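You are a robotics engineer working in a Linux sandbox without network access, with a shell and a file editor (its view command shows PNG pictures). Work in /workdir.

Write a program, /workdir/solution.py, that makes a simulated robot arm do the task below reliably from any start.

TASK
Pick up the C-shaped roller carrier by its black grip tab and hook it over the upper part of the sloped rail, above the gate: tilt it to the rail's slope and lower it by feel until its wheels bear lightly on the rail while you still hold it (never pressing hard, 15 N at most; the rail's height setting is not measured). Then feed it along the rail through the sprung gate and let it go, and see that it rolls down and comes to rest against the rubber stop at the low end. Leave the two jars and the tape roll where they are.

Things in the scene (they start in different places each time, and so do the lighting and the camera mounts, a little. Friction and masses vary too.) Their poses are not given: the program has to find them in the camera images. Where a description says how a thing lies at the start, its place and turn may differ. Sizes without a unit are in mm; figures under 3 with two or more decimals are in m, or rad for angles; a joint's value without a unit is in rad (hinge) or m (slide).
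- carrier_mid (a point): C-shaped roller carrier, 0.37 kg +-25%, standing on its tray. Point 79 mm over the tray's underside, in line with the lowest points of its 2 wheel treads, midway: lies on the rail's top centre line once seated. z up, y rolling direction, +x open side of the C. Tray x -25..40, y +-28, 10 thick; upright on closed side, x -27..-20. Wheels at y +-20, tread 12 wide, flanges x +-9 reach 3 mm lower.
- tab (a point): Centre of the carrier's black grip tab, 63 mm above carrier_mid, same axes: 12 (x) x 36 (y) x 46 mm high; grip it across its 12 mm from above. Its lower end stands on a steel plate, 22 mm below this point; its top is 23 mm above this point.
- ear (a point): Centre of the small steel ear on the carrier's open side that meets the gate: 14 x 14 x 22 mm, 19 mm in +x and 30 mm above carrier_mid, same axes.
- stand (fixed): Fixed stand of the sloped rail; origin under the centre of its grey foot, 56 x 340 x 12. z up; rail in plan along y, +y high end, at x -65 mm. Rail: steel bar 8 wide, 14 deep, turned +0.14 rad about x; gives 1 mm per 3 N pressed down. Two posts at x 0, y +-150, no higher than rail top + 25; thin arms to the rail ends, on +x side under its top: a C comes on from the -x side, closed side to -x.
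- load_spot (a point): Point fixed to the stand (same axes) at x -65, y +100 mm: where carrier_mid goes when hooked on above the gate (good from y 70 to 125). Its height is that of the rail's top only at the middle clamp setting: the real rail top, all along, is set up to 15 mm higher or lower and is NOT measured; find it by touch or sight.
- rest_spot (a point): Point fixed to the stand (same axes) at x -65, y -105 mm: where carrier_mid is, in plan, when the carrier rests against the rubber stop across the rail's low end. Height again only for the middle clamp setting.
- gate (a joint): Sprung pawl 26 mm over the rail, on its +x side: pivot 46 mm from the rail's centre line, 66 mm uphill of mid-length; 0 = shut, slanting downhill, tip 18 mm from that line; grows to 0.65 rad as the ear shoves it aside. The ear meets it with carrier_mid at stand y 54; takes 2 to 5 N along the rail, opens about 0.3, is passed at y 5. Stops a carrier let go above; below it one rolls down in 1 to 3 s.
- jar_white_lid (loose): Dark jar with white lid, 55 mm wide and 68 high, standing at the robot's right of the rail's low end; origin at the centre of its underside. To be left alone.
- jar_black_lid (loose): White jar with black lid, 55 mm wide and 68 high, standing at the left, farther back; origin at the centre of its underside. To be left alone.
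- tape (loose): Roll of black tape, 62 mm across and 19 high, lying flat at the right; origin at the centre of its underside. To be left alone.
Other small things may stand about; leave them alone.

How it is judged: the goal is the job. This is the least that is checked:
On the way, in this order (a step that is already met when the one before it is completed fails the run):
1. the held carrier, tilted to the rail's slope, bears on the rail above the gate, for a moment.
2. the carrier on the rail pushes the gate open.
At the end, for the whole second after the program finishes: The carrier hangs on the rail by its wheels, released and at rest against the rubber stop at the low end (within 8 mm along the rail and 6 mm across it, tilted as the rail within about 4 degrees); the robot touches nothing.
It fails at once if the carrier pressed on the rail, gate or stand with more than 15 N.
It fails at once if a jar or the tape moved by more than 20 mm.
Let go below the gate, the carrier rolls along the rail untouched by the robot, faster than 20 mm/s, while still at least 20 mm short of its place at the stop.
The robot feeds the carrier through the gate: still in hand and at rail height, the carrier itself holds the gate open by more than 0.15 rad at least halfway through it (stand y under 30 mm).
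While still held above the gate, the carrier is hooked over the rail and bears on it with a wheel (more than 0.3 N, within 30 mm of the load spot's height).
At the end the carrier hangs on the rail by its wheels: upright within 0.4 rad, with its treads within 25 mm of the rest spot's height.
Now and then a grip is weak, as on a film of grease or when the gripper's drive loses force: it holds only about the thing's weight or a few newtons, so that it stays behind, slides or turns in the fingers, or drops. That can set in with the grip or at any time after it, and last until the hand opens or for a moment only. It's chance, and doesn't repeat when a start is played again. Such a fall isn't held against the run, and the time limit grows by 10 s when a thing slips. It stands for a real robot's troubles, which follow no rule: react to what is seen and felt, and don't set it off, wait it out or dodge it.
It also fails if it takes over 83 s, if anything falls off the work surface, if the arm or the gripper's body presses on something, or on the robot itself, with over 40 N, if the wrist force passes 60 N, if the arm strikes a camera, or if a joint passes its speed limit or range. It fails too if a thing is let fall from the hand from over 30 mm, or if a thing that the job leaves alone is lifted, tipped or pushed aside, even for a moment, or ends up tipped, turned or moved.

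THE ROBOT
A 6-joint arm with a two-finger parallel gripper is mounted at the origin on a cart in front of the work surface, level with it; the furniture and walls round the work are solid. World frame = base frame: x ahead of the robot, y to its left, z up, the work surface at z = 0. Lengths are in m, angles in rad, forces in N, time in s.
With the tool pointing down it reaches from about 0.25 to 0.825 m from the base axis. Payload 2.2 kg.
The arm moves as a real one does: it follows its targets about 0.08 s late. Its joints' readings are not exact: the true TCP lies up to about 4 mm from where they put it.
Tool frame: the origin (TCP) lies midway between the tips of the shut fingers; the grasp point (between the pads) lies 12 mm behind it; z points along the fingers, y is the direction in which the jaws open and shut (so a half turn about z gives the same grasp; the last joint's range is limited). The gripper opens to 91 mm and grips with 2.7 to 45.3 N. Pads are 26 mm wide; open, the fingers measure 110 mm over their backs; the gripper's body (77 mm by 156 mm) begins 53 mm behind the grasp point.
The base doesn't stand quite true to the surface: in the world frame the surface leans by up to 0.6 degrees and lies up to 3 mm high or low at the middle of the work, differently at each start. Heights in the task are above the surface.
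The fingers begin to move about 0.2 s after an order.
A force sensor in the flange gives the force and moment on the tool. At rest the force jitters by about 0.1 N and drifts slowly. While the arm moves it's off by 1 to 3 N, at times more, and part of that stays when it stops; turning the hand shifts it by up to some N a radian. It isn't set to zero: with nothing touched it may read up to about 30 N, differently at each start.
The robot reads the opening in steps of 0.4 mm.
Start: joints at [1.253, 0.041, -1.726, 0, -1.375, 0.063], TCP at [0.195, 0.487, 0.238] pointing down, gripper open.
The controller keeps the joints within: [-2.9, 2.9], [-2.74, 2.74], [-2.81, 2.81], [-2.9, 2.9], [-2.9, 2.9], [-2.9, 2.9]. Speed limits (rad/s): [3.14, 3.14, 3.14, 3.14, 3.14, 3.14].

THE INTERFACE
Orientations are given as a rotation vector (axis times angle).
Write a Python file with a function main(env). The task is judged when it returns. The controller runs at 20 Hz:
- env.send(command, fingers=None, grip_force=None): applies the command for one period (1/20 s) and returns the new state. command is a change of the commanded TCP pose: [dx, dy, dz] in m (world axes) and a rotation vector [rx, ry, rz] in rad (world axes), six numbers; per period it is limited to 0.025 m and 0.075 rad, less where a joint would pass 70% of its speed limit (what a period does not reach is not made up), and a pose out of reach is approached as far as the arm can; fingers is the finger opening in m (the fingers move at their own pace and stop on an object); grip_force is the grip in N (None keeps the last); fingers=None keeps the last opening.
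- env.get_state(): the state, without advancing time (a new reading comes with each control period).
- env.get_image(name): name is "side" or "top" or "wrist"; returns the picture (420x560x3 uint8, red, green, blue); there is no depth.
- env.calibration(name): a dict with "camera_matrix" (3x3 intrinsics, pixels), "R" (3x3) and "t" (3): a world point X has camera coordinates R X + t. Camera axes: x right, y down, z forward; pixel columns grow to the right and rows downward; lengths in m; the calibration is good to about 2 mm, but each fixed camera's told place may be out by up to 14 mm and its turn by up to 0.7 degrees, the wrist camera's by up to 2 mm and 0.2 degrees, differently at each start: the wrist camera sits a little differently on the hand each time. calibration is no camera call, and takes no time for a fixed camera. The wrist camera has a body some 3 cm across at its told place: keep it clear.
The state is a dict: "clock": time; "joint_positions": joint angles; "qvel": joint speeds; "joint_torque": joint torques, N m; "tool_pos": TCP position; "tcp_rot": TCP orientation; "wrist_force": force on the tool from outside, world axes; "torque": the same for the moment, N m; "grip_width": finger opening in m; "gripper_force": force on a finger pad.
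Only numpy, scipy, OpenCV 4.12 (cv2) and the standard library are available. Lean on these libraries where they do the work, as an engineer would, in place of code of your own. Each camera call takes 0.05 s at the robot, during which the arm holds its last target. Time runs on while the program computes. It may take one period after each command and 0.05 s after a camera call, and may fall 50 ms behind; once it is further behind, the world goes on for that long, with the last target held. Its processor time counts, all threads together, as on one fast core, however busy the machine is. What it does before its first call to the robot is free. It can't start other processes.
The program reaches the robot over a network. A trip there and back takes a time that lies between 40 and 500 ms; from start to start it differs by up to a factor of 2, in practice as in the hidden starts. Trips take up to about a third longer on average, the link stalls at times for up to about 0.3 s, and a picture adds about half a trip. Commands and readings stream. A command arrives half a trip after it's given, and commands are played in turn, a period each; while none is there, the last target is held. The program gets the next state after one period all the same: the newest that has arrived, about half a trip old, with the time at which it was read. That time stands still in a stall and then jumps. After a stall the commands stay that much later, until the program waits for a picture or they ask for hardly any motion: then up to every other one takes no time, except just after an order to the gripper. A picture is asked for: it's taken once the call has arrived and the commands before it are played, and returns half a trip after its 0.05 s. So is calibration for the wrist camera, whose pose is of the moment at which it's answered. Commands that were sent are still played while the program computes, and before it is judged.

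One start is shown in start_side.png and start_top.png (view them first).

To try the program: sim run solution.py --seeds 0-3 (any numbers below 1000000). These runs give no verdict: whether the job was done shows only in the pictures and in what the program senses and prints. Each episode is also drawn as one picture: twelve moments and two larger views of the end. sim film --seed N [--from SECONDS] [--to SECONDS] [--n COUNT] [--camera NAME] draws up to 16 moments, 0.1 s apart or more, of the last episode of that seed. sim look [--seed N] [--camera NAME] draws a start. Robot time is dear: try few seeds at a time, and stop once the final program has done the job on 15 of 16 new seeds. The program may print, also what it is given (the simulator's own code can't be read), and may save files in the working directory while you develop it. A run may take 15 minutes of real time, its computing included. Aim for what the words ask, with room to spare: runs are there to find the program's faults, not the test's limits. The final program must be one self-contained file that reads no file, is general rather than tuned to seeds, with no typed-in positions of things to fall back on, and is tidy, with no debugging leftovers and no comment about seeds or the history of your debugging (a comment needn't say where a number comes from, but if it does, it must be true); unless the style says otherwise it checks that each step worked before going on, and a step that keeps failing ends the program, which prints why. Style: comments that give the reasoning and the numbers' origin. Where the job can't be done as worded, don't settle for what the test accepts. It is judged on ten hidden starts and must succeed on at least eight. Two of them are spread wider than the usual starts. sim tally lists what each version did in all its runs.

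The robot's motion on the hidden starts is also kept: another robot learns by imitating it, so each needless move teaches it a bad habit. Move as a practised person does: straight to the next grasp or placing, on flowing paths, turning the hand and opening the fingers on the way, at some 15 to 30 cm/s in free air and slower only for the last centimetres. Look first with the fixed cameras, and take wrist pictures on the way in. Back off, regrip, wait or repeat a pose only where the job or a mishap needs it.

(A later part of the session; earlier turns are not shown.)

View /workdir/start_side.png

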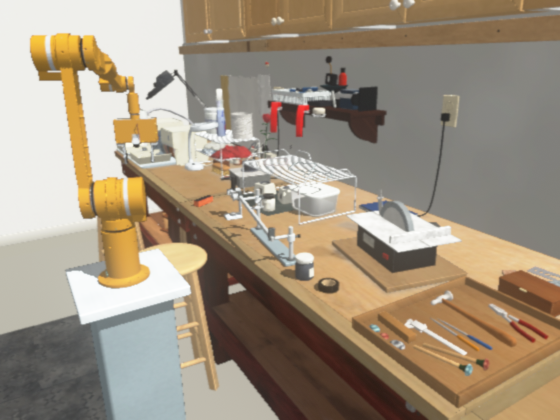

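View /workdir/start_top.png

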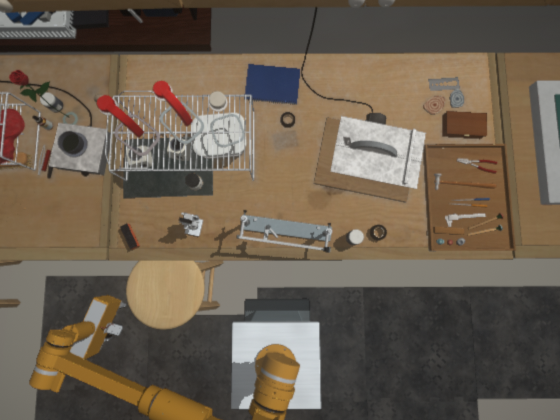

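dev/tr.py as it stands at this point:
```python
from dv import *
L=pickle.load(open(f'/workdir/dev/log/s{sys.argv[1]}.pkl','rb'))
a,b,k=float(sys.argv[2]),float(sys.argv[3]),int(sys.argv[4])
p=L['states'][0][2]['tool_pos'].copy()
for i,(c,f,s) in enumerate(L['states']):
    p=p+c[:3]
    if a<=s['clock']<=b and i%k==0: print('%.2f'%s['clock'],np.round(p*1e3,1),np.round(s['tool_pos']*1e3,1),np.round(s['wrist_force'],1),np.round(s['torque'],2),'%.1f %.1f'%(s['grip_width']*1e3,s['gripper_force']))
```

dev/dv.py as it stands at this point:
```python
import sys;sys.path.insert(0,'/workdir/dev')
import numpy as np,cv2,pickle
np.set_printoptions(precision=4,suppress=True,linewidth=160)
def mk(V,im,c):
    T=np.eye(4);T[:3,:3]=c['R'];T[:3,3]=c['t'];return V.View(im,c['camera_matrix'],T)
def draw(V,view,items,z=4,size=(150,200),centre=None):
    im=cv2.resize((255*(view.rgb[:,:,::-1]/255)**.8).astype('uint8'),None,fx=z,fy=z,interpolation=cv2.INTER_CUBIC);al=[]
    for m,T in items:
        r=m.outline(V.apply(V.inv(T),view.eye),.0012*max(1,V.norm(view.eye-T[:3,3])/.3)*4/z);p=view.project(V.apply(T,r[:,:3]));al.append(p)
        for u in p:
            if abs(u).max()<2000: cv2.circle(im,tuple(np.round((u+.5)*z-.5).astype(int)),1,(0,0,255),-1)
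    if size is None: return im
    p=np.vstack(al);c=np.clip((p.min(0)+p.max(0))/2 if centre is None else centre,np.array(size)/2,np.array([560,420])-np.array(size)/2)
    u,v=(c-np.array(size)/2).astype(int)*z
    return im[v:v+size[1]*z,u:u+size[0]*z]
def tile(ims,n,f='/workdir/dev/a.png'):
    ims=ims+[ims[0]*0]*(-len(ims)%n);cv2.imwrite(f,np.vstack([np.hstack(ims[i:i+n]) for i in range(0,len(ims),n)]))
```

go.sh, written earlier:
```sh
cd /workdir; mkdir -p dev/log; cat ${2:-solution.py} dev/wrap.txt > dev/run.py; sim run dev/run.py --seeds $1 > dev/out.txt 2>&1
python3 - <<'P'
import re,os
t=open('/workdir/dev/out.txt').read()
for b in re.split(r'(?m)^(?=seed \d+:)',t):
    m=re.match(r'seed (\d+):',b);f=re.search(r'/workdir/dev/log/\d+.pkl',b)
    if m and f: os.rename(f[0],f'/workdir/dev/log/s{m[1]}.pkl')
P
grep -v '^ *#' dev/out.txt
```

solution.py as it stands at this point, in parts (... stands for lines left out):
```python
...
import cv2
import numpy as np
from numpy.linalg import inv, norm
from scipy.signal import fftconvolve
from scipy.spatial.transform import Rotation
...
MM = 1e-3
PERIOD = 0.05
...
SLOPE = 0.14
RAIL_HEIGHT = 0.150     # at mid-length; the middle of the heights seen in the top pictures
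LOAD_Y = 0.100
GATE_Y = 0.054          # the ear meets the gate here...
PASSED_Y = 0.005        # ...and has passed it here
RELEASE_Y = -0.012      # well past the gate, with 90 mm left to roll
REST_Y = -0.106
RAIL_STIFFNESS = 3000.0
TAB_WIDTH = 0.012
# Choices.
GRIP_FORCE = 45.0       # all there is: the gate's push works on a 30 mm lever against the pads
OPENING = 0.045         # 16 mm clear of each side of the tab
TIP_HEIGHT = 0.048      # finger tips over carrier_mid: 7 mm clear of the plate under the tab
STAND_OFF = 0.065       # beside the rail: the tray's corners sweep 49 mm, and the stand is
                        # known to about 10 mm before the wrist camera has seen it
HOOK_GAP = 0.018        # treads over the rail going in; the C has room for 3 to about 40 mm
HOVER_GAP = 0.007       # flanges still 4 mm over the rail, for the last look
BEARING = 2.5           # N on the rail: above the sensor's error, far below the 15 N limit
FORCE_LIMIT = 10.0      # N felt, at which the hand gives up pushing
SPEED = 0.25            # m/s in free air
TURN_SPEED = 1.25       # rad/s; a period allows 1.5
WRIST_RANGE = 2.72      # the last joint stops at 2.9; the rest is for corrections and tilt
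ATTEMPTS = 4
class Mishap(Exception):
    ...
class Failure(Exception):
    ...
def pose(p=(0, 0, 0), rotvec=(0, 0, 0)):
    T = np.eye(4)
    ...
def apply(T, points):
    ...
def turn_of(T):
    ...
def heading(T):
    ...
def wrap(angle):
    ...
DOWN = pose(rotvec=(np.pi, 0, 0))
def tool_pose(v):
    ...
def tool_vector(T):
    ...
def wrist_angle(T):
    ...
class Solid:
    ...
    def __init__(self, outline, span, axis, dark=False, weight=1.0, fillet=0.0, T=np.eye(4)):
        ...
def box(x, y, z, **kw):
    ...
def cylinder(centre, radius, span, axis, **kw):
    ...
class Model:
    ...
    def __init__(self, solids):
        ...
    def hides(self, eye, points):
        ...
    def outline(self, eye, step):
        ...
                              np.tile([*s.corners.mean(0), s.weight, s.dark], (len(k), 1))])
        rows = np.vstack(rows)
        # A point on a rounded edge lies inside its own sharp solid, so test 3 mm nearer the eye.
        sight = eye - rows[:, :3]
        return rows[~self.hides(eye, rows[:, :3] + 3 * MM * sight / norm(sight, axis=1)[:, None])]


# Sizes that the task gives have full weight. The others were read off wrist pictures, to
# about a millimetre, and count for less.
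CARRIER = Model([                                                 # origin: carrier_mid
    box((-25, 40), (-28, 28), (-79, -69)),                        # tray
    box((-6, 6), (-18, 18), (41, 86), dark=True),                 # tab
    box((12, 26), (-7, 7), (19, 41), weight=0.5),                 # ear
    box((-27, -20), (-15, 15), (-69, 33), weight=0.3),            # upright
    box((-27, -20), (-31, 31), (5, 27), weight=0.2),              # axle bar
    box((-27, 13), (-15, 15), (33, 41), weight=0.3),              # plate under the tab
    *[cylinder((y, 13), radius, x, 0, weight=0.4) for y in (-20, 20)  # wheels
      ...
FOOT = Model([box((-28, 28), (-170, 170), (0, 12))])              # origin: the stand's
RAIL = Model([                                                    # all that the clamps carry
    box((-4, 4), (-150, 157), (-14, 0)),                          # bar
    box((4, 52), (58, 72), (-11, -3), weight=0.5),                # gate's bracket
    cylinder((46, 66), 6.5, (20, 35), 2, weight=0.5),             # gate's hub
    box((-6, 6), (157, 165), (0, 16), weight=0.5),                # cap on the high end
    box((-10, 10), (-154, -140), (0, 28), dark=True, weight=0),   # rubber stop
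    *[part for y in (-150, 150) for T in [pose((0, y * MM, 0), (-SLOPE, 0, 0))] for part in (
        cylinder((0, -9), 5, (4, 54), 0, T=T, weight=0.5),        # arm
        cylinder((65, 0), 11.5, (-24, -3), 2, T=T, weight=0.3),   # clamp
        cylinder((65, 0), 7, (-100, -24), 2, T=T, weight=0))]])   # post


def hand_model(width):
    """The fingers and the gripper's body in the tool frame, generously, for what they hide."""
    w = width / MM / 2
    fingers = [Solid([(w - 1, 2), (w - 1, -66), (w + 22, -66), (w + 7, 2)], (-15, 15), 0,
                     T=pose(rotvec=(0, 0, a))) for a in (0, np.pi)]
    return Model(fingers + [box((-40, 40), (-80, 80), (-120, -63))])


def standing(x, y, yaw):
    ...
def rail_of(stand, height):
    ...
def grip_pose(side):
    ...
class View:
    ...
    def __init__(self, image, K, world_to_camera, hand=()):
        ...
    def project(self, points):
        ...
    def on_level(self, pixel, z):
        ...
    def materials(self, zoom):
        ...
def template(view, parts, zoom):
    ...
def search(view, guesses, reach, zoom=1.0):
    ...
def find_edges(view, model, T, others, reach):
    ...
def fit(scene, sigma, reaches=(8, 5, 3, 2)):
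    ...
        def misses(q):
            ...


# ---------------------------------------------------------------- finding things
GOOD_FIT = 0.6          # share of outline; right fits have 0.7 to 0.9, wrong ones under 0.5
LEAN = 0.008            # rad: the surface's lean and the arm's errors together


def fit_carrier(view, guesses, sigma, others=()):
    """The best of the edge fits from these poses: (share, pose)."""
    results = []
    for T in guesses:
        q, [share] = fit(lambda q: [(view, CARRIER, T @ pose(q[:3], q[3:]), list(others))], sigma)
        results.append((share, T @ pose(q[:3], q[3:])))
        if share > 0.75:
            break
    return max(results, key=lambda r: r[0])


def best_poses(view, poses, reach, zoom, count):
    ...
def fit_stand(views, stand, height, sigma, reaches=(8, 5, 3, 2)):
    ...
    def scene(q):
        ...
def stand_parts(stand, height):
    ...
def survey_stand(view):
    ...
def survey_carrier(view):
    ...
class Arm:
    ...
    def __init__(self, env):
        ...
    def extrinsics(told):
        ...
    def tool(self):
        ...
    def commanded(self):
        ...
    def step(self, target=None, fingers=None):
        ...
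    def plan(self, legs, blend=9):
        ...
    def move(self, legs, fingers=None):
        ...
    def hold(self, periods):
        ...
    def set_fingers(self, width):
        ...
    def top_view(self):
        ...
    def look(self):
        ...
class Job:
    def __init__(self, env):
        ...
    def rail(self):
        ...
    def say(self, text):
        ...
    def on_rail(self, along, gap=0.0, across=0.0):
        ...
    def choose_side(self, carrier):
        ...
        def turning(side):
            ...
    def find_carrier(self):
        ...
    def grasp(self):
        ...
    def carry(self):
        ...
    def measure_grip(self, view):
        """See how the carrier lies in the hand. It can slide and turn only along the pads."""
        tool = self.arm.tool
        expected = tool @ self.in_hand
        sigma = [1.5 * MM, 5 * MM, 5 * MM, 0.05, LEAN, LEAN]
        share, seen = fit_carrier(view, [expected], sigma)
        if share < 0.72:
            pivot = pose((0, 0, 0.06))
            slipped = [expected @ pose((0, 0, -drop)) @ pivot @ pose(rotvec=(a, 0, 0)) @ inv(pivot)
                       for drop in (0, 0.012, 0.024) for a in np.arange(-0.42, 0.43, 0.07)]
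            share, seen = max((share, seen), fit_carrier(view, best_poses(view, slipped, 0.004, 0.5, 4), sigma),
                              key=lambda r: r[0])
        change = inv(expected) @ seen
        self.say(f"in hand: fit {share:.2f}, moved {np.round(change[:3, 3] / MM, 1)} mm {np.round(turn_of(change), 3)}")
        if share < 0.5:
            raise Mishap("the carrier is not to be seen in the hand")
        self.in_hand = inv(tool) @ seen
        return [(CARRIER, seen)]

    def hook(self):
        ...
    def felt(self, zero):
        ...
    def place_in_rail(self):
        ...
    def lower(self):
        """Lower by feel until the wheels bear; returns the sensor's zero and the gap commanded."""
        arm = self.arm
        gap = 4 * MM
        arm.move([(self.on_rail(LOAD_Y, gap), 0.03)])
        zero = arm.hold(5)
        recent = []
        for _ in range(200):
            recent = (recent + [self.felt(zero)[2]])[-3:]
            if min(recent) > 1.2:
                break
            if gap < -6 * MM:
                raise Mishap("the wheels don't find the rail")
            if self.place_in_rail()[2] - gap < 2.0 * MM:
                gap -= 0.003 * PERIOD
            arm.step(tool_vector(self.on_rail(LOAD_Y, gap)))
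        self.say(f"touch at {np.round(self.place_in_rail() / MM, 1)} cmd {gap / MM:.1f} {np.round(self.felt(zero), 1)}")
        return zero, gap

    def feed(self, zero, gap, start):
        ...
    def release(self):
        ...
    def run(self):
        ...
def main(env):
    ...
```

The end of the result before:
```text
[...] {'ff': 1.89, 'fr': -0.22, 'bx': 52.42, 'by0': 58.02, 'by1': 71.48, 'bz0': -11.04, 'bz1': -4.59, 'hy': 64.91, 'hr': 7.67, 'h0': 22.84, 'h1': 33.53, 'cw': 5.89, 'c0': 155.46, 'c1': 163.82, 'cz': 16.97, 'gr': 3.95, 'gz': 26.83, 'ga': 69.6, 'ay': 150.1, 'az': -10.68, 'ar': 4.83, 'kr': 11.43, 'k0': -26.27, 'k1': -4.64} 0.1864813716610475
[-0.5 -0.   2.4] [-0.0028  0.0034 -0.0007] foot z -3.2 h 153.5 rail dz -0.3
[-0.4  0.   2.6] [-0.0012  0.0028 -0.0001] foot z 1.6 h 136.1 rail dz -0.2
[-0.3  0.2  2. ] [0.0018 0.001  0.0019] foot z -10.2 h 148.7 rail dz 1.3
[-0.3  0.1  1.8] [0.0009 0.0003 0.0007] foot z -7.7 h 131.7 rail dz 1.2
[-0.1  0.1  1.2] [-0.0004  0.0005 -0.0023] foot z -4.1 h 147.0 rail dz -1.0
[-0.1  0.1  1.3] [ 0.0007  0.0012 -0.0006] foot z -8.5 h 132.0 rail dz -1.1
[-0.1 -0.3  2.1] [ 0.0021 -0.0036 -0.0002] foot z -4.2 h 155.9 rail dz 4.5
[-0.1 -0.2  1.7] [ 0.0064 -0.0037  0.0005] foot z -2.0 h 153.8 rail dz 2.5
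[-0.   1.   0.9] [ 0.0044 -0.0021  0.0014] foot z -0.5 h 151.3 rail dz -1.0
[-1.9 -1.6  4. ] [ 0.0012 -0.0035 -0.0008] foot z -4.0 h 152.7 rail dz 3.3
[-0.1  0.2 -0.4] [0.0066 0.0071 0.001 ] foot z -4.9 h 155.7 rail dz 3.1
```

```bash
cd /workdir; python3 - <<'E'
s=open('solution.py').read()
a=s.index("# Sizes that the task gives");b=s.index("def hand_model")
s=s[:a]+'''# Parts whose sizes the task gives have full weight. The other sizes, and the fillets, were
# fitted to wrist pictures and are good to about a millimetre, so those parts count for less.
CARRIER = Model([                                                       # origin: carrier_mid
    box((-25, 40), (-28, 28), (-79, -69), fillet=2.5),                  # tray
    box((-6, 6), (-18, 18), (41, 86), fillet=2, dark=True),             # tab
    box((12, 26), (-7, 7), (19, 41), fillet=0.5),                       # ear
    box((-27, -20), (-15, 15), (-69, 34), fillet=0.8, weight=0.4),      # upright
    box((-26.6, -20.7), (-29, 29), (1, 35), fillet=0.8, weight=0.3),    # axle bar
    box((-26.5, 14.5), (-15, 15), (34, 41), fillet=0.8, weight=0.4),    # plate under the tab
    *[cylinder((y, 13.3), radius, x, 0, weight=0.4) for y in (-20, 20)  # wheels
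      for radius, x in ((16.3, (-9, -6)), (13.3, (-6, 6)), (16.3, (6, 9)))]])
FOOT = Model([box((-28, 28), (-170, 170), (0, 12), fillet=2)])          # origin: the stand's
RAIL = Model([                                                          # all that the clamps carry
    box((-4, 4), (-150, 156), (-14, 0)),                                # bar
    box((4, 52.4), (58, 71.5), (-11, -4.6), fillet=0.5, weight=0.5),    # gate's bracket
    cylinder((46, 65), 7.6, (23, 33.5), 2, weight=0.5),                 # gate's hub and shut pawl
    cylinder((0, 0), 4, (-44, -8), 1, T=pose((0.046, 0.065, 0.0265), (0, 0, -0.69)), weight=0.5),
    box((-6, 6), (155.5, 164), (0, 17), fillet=0.7, weight=0.5),        # cap on the high end
    box((-10, 10), (-154, -140), (0, 28), dark=True, weight=0),         # rubber stop
    *[part for y in (-150, 150) for T in [pose((0, y * MM, 0), (-SLOPE, 0, 0))] for part in (
        cylinder((0, -10.7), 4.8, (4, 54), 0, T=T, weight=0.5),         # arm
        cylinder((65, 0), 11.5, (-26, -4.6), 2, T=T, weight=0.4),       # clamp
        cylinder((65, 0), 7, (-100, -26), 2, T=T, weight=0))]])         # post


'''+s[b:]
s=s.replace("HOVER_GAP = 0.007","HOVER_GAP = 0.010").replace("gap = 4 * MM","gap = 7 * MM").replace("gap < -6 * MM","gap < -12 * MM").replace("gap < 2.0 * MM","gap < 2.5 * MM").replace("0.003 * PERIOD","0.004 * PERIOD")
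s=s.replace("sigma, others=()):","sigma, others=()):").replace("share, seen = fit_carrier(view, [expected], sigma)","share, seen = fit_carrier(view, [expected], sigma, rail)").replace("0.5, 4), sigma),","0.5, 4), sigma, rail),").replace("        expected = tool @ self.in_hand\n","        expected, rail = tool @ self.in_hand, [(RAIL, self.rail)]\n")
open('solution.py','w').write(s)
E
bash dev/go.sh 4-9
```

```text
seed 4: ran (20.4 s, 0.68 s of it while the program computed)
  peaks (forces smoothed over 0.04 s; joint_speed as a share of its limit): {'wrist_N': 5.67, 'joint_speed': 0.23}
  printed:
      0.0 s  side 1
      2.2 s  carrier at [0.493 0.485 0.077], fit 0.84
      6.8 s  in hand: fit 0.79, moved [-0.   0.2 -0.6] mm [-0.001  0.003  0.003]
      6.8 s  rail 147.0 mm high, fit 0.84
      8.4 s  in hand: fit 0.79, moved [0.  0.2 0.6] mm [-0.001  0.002  0.002]
      8.4 s  rail 146.9 mm high, fit 0.79; carrier at [-1.000e-01  1.006e+02  1.050e+01] [0.003 0.001 0.001]
     11.9 s  touch at [  0.3 100.5  -0.4] cmd -2.0 [-0.3  0.2  2.4]
     16.2 s  in hand: fit 0.76, moved [0.1 0.2 0.5] mm [0.    0.001 0.001]
     16.2 s  fed to [  0.3 -11.7  -1.2]
     18.9 s  end: fit 0.64 [   1.4 -105.6    0.8] [-0.     0.021  0.001]
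    /workdir/dev/log/226424289.pkl
seed 5: ran (6.9 s, 0.26 s of it while the program computed)
  peaks (forces smoothed over 0.04 s; joint_speed as a share of its limit): {'wrist_N': 2.21, 'joint_speed': 0.35}
  printed:
      0.0 s  side 1
      2.9 s  carrier at [0.582 0.218 0.078], fit 0.85
    stopped: the carrier slipped out of the fingers
    /workdir/dev/log/226415897.pkl
seed 6: ran (20.25 s, 0.6 s of it while the program computed)
  peaks (forces smoothed over 0.04 s; joint_speed as a share of its limit): {'wrist_N': 4.39, 'joint_speed': 0.39}
  printed:
      0.0 s  side -1
      3.0 s  carrier at [0.531 0.26  0.081], fit 0.82
      7.6 s  in hand: fit 0.84, moved [-0.8 -0.2  0.6] mm [-0.002 -0.001  0.001]
      7.6 s  rail 158.3 mm high, fit 0.90
      9.1 s  in hand: fit 0.85, moved [-0.1 -0.1  0.2] mm [-0.    -0.     0.002]
      9.1 s  rail 158.9 mm high, fit 0.84; carrier at [ -0.5 100.2  11.5] [-0.005  0.002  0.   ]
     11.9 s  touch at [  0.3 100.6   1.2] cmd -0.4 [-0.2  0.   1.8]
     16.2 s  in hand: fit 0.79, moved [ 0.   0.1 -0.4] mm [-0.001  0.002 -0.002]
     16.2 s  fed to [  0.2 -11.7   0.4]
     18.9 s  end: fit 0.77 [   0.3 -106.4    0.2] [ 0.001  0.014 -0.002]
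    /workdir/dev/log/226430134.pkl
seed 7: ran (19.48 s, 0.97 s of it while the program computed)
  peaks (forces smoothed over 0.04 s; joint_speed as a share of its limit): {'wrist_N': 5.0, 'joint_speed': 0.24}
  printed:
      0.0 s  side -1
      2.8 s  carrier at [0.524 0.402 0.082], fit 0.77
      6.7 s  in hand: fit 0.86, moved [ 0.1 -0.4  0.5] mm [-0.001  0.001  0.003]
      6.7 s  rail 134.8 mm high, fit 0.78
      8.2 s  in hand: fit 0.78, moved [-0.   0.  -0.1] mm [ 0.002 -0.002  0.005]
      8.2 s  rail 136.1 mm high, fit 0.85; carrier at [ -0.5 100.4  11.7] [-0.006  0.003  0.002]
     10.7 s  touch at [  0.5 100.    1.9] cmd 0.2 [-0.3 -0.   2.4]
     15.2 s  in hand: fit 0.64, moved [ 0.1 -0.1  0.3] mm [-0.    -0.002 -0.001]
     15.2 s  fed to [  0.4 -11.9   2.3]
     18.1 s  end: fit 0.81 [  -0.4 -106.9   -0.3] [ 0.001  0.013 -0.006]
    /workdir/dev/log/226427413.pkl
seed 8: ran (18.91 s, 0.23 s of it while the program computed)
  peaks (forces smoothed over 0.04 s; joint_speed as a share of its limit): {'wrist_N': 4.41, 'joint_speed': 0.36}
  printed:
      0.0 s  side 1
      2.3 s  carrier at [0.468 0.311 0.077], fit 0.86
      5.9 s  in hand: fit 0.84, moved [-0.5 -0.2 -0.2] mm [0.    0.001 0.003]
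      5.9 s  rail 153.1 mm high, fit 0.88
      7.3 s  in hand: fit 0.78, moved [0.  0.1 0.2] mm [0.001 0.001 0.001]
      7.3 s  rail 154.8 mm high, fit 0.78; carrier at [  0.2 100.5  10.4] [0.004 0.005 0.   ]
     10.6 s  touch at [  0.4 100.4  -0.4] cmd -2.2 [-0.4  0.1  2.2]
     14.8 s  in hand: fit 0.77, moved [0.  0.3 0.6] mm [0.    0.001 0.001]
     14.8 s  fed to [  0.6 -11.4  -0.8]
     17.6 s  end: fit 0.67 [ 1.000e-01 -1.063e+02 -4.000e-01] [-0.    -0.    -0.001]
    /workdir/dev/log/226452395.pkl
seed 9: ran (18.97 s, 0.38 s of it while the program computed)
  peaks (forces smoothed over 0.04 s; joint_speed as a share of its limit): {'wrist_N': 5.38, 'joint_speed': 0.32}
  printed:
      0.0 s  side 1
      2.3 s  carrier at [0.437 0.34  0.075], fit 0.86
      5.9 s  in hand: fit 0.83, moved [0.8 0.3 0.5] mm [-0.001  0.004  0.001]
      5.9 s  rail 149.5 mm high, fit 0.86
      7.4 s  in hand: fit 0.78, moved [0.1 0.1 0.4] mm [-0.001 -0.     0.001]
      7.4 s  rail 151.7 mm high, fit 0.81; carrier at [1.000e-01 1.005e+02 1.080e+01] [ 0.002  0.005 -0.   ]
     10.5 s  touch at [  0.5 100.4   0.6] cmd -1.4 [-0.5 -0.   2.8]
     14.8 s  in hand: fit 0.78, moved [-0.   0.1  0.2] mm [-0.     0.001  0.   ]
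     14.8 s  fed to [  0.5 -11.7  -0. ]
     17.6 s  end: fit 0.64 [  -0.2 -107.3   -0.3] [-0.    -0.    -0.001]
    /workdir/dev/log/226456033.pkl
seed 4 drawn, picture: /workdir/pics/film_14_4.png
seed 5 drawn, picture: /workdir/pics/film_14_5.png
seed 6 drawn, picture: /workdir/pics/film_14_6.png
seed 7 drawn, picture: /workdir/pics/film_14_7.png
seed 8 drawn, picture: /workdir/pics/film_14_8.png
seed 9 drawn, picture: /workdir/pics/film_14_9.png
6 run
```

```bash
cd /workdir; (cd dev; python3 tr.py 5 4.2 8 1); sim film --seed 5 --from 5 --to 7.9 --n 12 --camera side
```

View /workdir/pics/film_14_5.png

```text
4.23 [581.8 218.4 125.5] [582.  218.6 126.3] [  2.6 -22.6  -3.9] [-1.24 -0.2   0.34] 45.1 0.0
4.28 [581.8 218.4 125.5] [582.1 218.6 126.3] [  3.  -22.5  -3.8] [-1.24 -0.2   0.35] 45.1 0.0
4.33 [581.8 218.4 125.5] [582.1 218.6 126.3] [  2.6 -22.4  -3.9] [-1.24 -0.2   0.35] 45.1 0.0
4.38 [581.8 218.4 125.5] [582.1 218.6 126.3] [  2.7 -22.6  -3.7] [-1.24 -0.2   0.34] 43.6 0.0
4.43 [581.8 218.4 125.5] [582.1 218.6 126.3] [  2.8 -22.6  -3.8] [-1.24 -0.2   0.34] 39.6 0.0
4.48 [581.8 218.4 125.5] [582.1 218.6 126.3] [  2.8 -22.5  -3.9] [-1.24 -0.2   0.34] 34.8 0.0
4.53 [581.8 218.4 125.5] [582.1 218.6 126.3] [  2.7 -22.5  -3.7] [-1.24 -0.2   0.35] 29.3 0.0
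4.58 [581.8 218.4 125.5] [582.1 218.6 126.3] [  2.8 -22.6  -3.9] [-1.24 -0.2   0.34] 23.8 0.0
4.63 [581.8 218.4 125.5] [582.1 218.6 126.3] [  2.9 -22.6  -3.9] [-1.25 -0.2   0.34] 18.2 0.0
4.68 [581.8 218.4 125.5] [582.  218.6 126.3] [  0.6 -23.7  -2.2] [-1.43  0.13  0.36] 12.7 0.8
4.73 [581.8 218.4 125.5] [582.1 218.7 126.3] [  2.9 -22.1  -5.1] [-1.19 -0.22  0.36] 11.9 45.0
4.78 [581.8 218.4 125.5] [582.1 218.7 126.3] [  2.6 -22.7  -4.8] [-1.21 -0.22  0.35] 11.9 45.0
4.83 [581.8 218.4 125.5] [582.1 218.7 126.3] [  2.7 -22.6  -4.9] [-1.21 -0.21  0.35] 11.9 45.0
4.88 [581.8 218.4 125.6] [582.1 218.7 126.3] [  2.5 -22.6  -5.1] [-1.22 -0.19  0.33] 11.9 45.0
4.93 [581.8 218.4 126.3] [582.1 218.7 126.3] [  2.2 -22.8  -4.7] [-1.25 -0.15  0.34] 11.9 15.1
4.98 [581.8 218.4 127.8] [582.1 218.7 126.3] [  2.4 -22.8  -4.6] [-1.24 -0.15  0.35] 11.9 13.1
5.03 [581.8 218.4 130.6] [582.1 218.7 126.3] [  2.4 -22.6  -4.6] [-1.24 -0.14  0.35] 11.9 12.9
5.08 [581.8 218.4 134.8] [582.1 218.7 126.3] [  2.4 -22.7  -4.8] [-1.24 -0.14  0.35] 11.9 12.9
5.13 [581.6 218.3 140.2] [582.  218.6 126.2] [  3.3 -22.4  -5.1] [-1.17 -0.3   0.35] 11.9 12.9
5.18 [580.7 218.  146.2] [580.7 218.1 126.6] [  3.8 -22.2  -5.4] [-1.05 -0.45  0.34] 11.9 12.9
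5.23 [578.3 217.2 152.2] [578.6 217.1 128.7] [  3.3 -22.4  -6.4] [-1.1  -0.37  0.37] 11.9 12.9
5.28 [573.9 215.9 157.6] [577.5 216.6 133.7] [  3.3 -22.5  -6.5] [-1.09 -0.36  0.37] 11.9 12.9
5.33 [567.4 213.8 162.2] [577.2 216.5 140.9] [  3.8 -21.9  -6.4] [-1.08 -0.4   0.38] 11.9 12.9
5.38 [558.9 211.2 166.1] [576.2 216.1 149.2] [  3.  -21.8  -7.5] [-1.1  -0.3   0.38] 11.9 12.9
5.43 [548.9 208.1 169.4] [575.  215.8 158.9] [  4.4 -22.3  -5.1] [-1.17 -0.38  0.38] 11.9 12.9
5.48 [538.3 204.7 172.5] [570.5 214.9 166.3] [  4.9 -21.8  -3.4] [-1.19 -0.35  0.38] 8.7 0.2
5.53 [527.4 201.3 175.5] [562.3 212.8 171.3] [  4.1 -22.1  -4.5] [-1.23 -0.29  0.41] 3.2 0.0
picture: /workdir/pics/part_0_5.png
```

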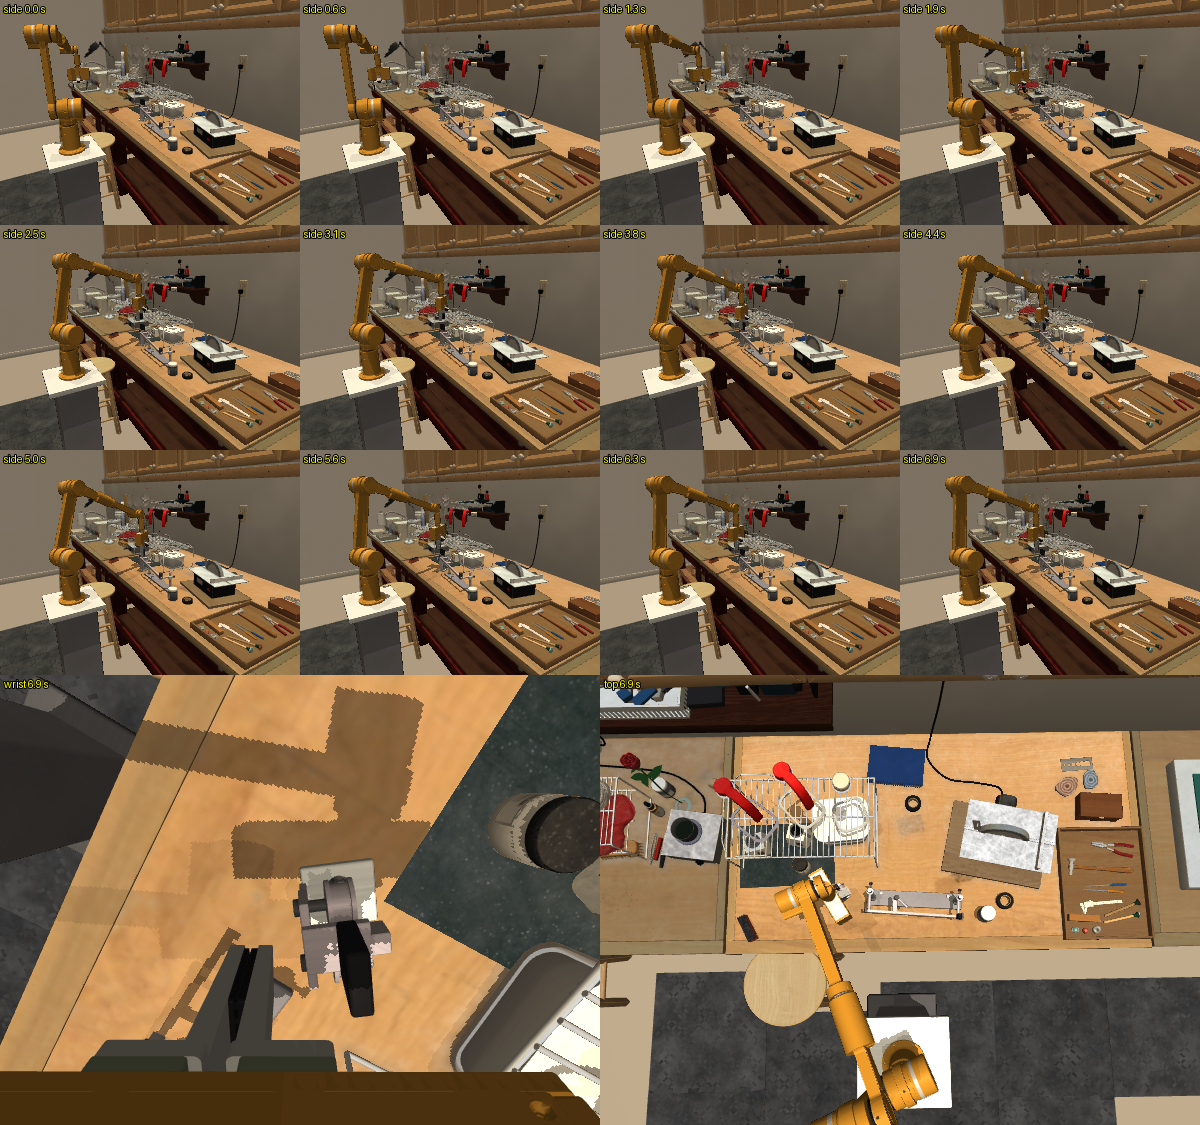

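```bash
cd /workdir/dev; cat > tr2.py <<'E'
from dv import *
sys.path.insert(0,'/workdir');import solution as V
from solution import *
for sd in sys.argv[1:]:
    L=pickle.load(open(f'/workdir/dev/log/s{sd}.pkl','rb'));best={}
    for f in L['fits']:
        for k,m,P,sh in f: best[k,m]=(P,sh)
    R=best[3,'RAIL'][0];H=inv(L['views'][3][3])@best[3,'CARRIER'][0];t0=L['views'][3][4]['clock'];t1=L['views'][4][4]['clock']
    S=[s for c,f,s in L['states'] if t0<=s['clock']<=t1];z=np.mean([s['wrist_force'] for s in S[:5]],0)
    P=np.array([(inv(R)@pose(s['tool_pos'],s['tcp_rot'])@H)[:3,3]*1e3 for s in S]);F=np.array([R[:3,:3].T@(s['wrist_force']-z) for s in S])
    np.set_printoptions(precision=1,linewidth=250);print('seed',sd,'max',norm(F,axis=1).max())
    for n,a in zip('x y z Fx Fy Fz'.split(),np.c_[P,F][::5].T): print('%3s'%n,' '.join('%5.1f'%x for x in a))
E
python3 tr2.py 4 6 7 8 9
```

```text
seed 4 max 8.261101927477487
  x  -0.2   0.1   1.6   2.0   2.0   1.1   0.4   0.1   0.1   0.2   0.2   0.2   0.2   0.2   0.4   0.4   0.3   0.1   0.1   0.2   0.5   0.4   0.2  -0.7  -0.6  -0.5  -0.4  -0.2   0.2   0.2   0.2
  y 100.6 100.6 100.7 100.7 100.7 100.3 100.6 100.5 100.5 100.5 100.5 100.4 100.4 100.4 100.5 100.5 100.4 100.2  92.2  82.6  73.7  64.8  55.9  48.1  38.7  29.4  20.3  11.2   2.4  -6.4 -11.5
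  z  10.5  10.5   9.8   9.6   9.6   8.6   7.4   6.0   5.0   4.1   3.1   2.1   1.1   0.1  -0.5  -0.9  -0.9  -1.3  -2.4  -1.5  -0.8  -0.5  -0.5  -0.9  -0.9  -1.0  -1.1  -1.1  -1.2  -1.5  -1.6
 Fx   0.1  -0.1  -0.0   0.1  -0.2  -0.2   0.3   0.0  -0.3  -0.4  -0.1  -0.2  -0.0   0.1  -0.1  -0.4  -0.1   1.1  -0.7  -0.8  -0.2   0.3   0.1  -1.8  -2.1  -2.4  -2.1  -0.5  -0.1  -0.1  -0.5
 Fy  -0.0  -0.1  -0.6  -0.5  -0.4  -0.4  -0.3  -0.1  -0.4  -0.4  -0.0  -0.2   0.1  -0.1  -0.1  -0.2  -0.0   0.5   0.1  -0.3   0.1   0.1   0.3   2.6   1.5   0.4   0.3  -0.3   0.1  -0.2  -0.0
 Fz   0.0   0.1   0.3   0.7   0.5  -0.1   0.4   0.3   0.7   0.3   0.3   0.6   0.6   1.0   2.8   3.6   4.1   5.4   7.8   4.1   2.4   1.3   1.0   1.0   1.6   0.8   1.0   0.4   0.7   1.5   1.4
seed 6 max 6.169594088822234
  x  -0.6  -0.2   2.0   2.6   1.0   0.4   0.3   0.3   0.3   0.3   0.2   0.3   0.3   0.3   0.2   0.2   0.6   0.9   0.5   0.2  -0.6  -0.5  -0.3  -0.3   0.0   0.3   0.3   0.2
  y 100.2 100.3 101.2 101.3 100.6 100.3 100.1  99.9  99.8  99.9 100.2 100.6 100.6 100.6 100.6  94.9  84.6  75.4  66.4  57.9  50.0  40.8  31.8  22.8  13.2   4.4  -4.5 -10.8
  z  11.5  11.5  10.7  10.5   8.6   7.3   5.9   5.0   4.0   3.0   1.9   1.2   0.7   0.6   0.5  -0.0  -0.4   0.4   1.0   1.1   1.0   1.4   1.9   1.7   1.3   1.2   1.0   0.8
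 Fx   0.1   0.1   0.2  -0.1   0.2  -0.1  -0.2  -0.1   0.2  -0.0   0.3  -0.1  -0.5  -0.3   0.7  -0.6  -0.4  -0.4   1.0   0.9  -1.9  -2.4  -1.7  -2.3   0.3   0.1  -0.6   0.3
 Fy  -0.1  -0.3   0.0   0.1   0.4  -0.0  -0.1   0.3   0.0   0.2  -0.0   0.1  -0.0   0.1  -0.3   1.1   1.2   0.5   0.5   0.3   2.7   2.1   1.2   1.4   0.7   1.0   1.0   0.3
 Fz   0.1  -0.1  -0.0  -0.1   0.4   0.0   0.4   0.3   0.2   0.3   0.3   1.8   3.0   3.5   3.8   5.2   6.0   3.6   2.4   2.0   2.4   1.5  -0.1   1.1   2.4   2.2   3.1   3.4
seed 7 max 7.985605204706838
  x  -0.5  -0.2   2.6   2.5   0.6   0.3   0.3   0.3   0.3   0.3   0.5   0.5   0.5   0.5   0.1   0.0  -0.1  -0.2  -0.1  -0.0  -0.6  -0.6  -0.6  -0.2   0.6   0.5   0.4
  y 100.3 100.4 101.8 101.5 100.5 100.2 100.0  99.9 100.0  99.9 100.0 100.6 100.7 100.7 100.4  95.4  82.6  73.9  65.1  56.3  48.6  39.0  29.6  20.7  11.7   2.8  -6.2
  z  11.7  11.7  11.6  10.2   8.1   6.6   5.5   4.5   3.5   2.6   1.9   1.5   1.4   1.3   0.9  -0.0   0.7   1.4   2.0   2.3   2.3   2.3   2.3   2.2   2.3   2.2   2.1
 Fx   0.0  -0.1   0.3   0.1   0.2   0.1  -0.2   0.2   0.2  -0.0  -0.2   0.2   0.7   0.8   1.5   0.8   0.1  -0.7  -0.0  -0.1  -1.8  -1.8  -2.1  -2.3  -2.4  -1.7  -0.8
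 Fy  -0.0  -0.0   0.1   0.6   0.1   0.3   0.2   0.4   0.3   0.5   0.3   0.4   0.2   0.2   0.2   0.5   1.0   0.7   0.9   0.7   2.8   2.0   0.5   1.2   0.8   0.5   0.3
 Fz   0.1  -0.1  -0.2  -0.0   0.1   0.4   0.4   0.3  -0.1   0.3   2.2   3.6   3.9   3.9   5.3   7.9   5.6   3.5   1.9   0.8   0.8   1.1   0.9   0.8   1.8   1.5   1.7
seed 8 max 7.704512003357814
  x  -0.1   0.7   3.4   1.7   0.2   0.2   0.2   0.2   0.3   0.4   0.4   0.3   0.3   0.5   0.5   0.4   0.3   0.3   0.2   0.3   0.5   0.5  -0.6  -0.6  -0.7  -0.8   1.0   1.4   0.5   0.5
  y 100.5 100.4 100.0  99.9 100.3 100.5 100.5 100.5 100.5 100.5 100.6 100.5 100.4 100.4 100.4 100.4  99.7  90.6  81.1  72.2  63.3  54.5  46.6  37.6  28.0  19.2  10.0   1.5  -7.5 -11.6
  z  10.3  10.5  10.6   8.4   6.8   5.8   5.2   4.5   3.9   3.2   2.6   1.2   0.0  -0.7  -1.0  -1.0  -1.3  -2.2  -1.8  -1.0  -0.6  -0.5  -0.7  -0.8  -0.7  -0.5   0.2   0.4  -1.2  -1.4
 Fx  -0.1  -0.1   0.2   0.2   0.4   0.3   0.4   0.8   0.6   0.1   0.5   0.2   0.0  -0.4  -0.1  -0.0   1.5   0.1  -0.7  -0.8   0.4  -0.1  -1.2  -1.5  -2.1  -1.9   0.3   0.3   0.5   0.2
 Fy   0.1   0.2  -0.2  -0.4  -0.2   0.0   0.5   0.1   0.0   0.4   0.0  -0.1  -0.1  -0.1  -0.1   0.0   0.3   0.1   0.4   0.5  -0.1   0.3   2.6   1.9   0.7   1.2   0.5   0.0   0.0   0.3
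 Fz  -0.1   0.1  -0.3   0.1  -0.1   0.2  -0.1   0.1   0.1   0.0   0.3  -0.0   1.3   3.7   4.0   4.3   4.6   6.6   5.2   2.9   1.4   1.1   0.7   0.8   0.3  -0.2  -0.3  -0.0   0.9   1.4
seed 9 max 7.501957052192504
  x   0.0   0.4   3.2   1.9   0.5   0.3   0.2   0.2   0.3   0.3   0.4   0.4   0.4   0.5   0.5   0.4   0.4   0.4   0.3   0.4   0.4  -0.4  -0.7  -0.7  -0.7  -0.2   1.1   0.8   0.6
  y 100.5 100.5 100.6 100.0  99.5 100.2 100.5 100.5 100.5 100.6 100.6 100.6 100.4 100.4 100.4 100.4  97.1  86.4  77.4  68.4  59.9  51.4  42.9  33.6  24.5  15.8   6.3  -2.6  -9.9
  z  10.8  10.8  10.8   8.6   7.1   6.0   5.3   4.6   4.0   3.4   2.8   2.0   0.7   0.0  -0.1  -0.2  -0.6  -1.3  -0.4   0.3   0.7   0.6   0.5   0.7   0.9   1.5   1.4   0.4  -0.0
 Fx   0.1   0.1  -0.1   0.3  -0.1   0.1   0.6   0.3   0.2   0.3   0.3   0.3  -0.4  -0.9  -0.5  -0.2   0.6  -1.0  -0.2  -0.2   0.2  -1.6  -2.0  -2.1  -2.1  -1.9   0.2   0.1   0.5
 Fy   0.1   0.0   0.1   0.4  -0.1   0.6   0.1   0.2   0.3   0.2   0.0   0.0   0.3   0.1   0.3   0.0   0.5   0.3   0.4   0.4   0.5   2.3   2.0   1.4   0.9   0.7   0.7   0.4   0.0
 Fz  -0.0   0.1  -0.0   0.1   0.2   0.3   0.1   0.5   0.3   0.6   0.4   0.4   2.4   4.5   4.9   5.0   6.3   7.3   5.2   2.6   1.6   0.9   1.2   0.5  -0.1  -0.3   0.2   0.7   1.8
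```

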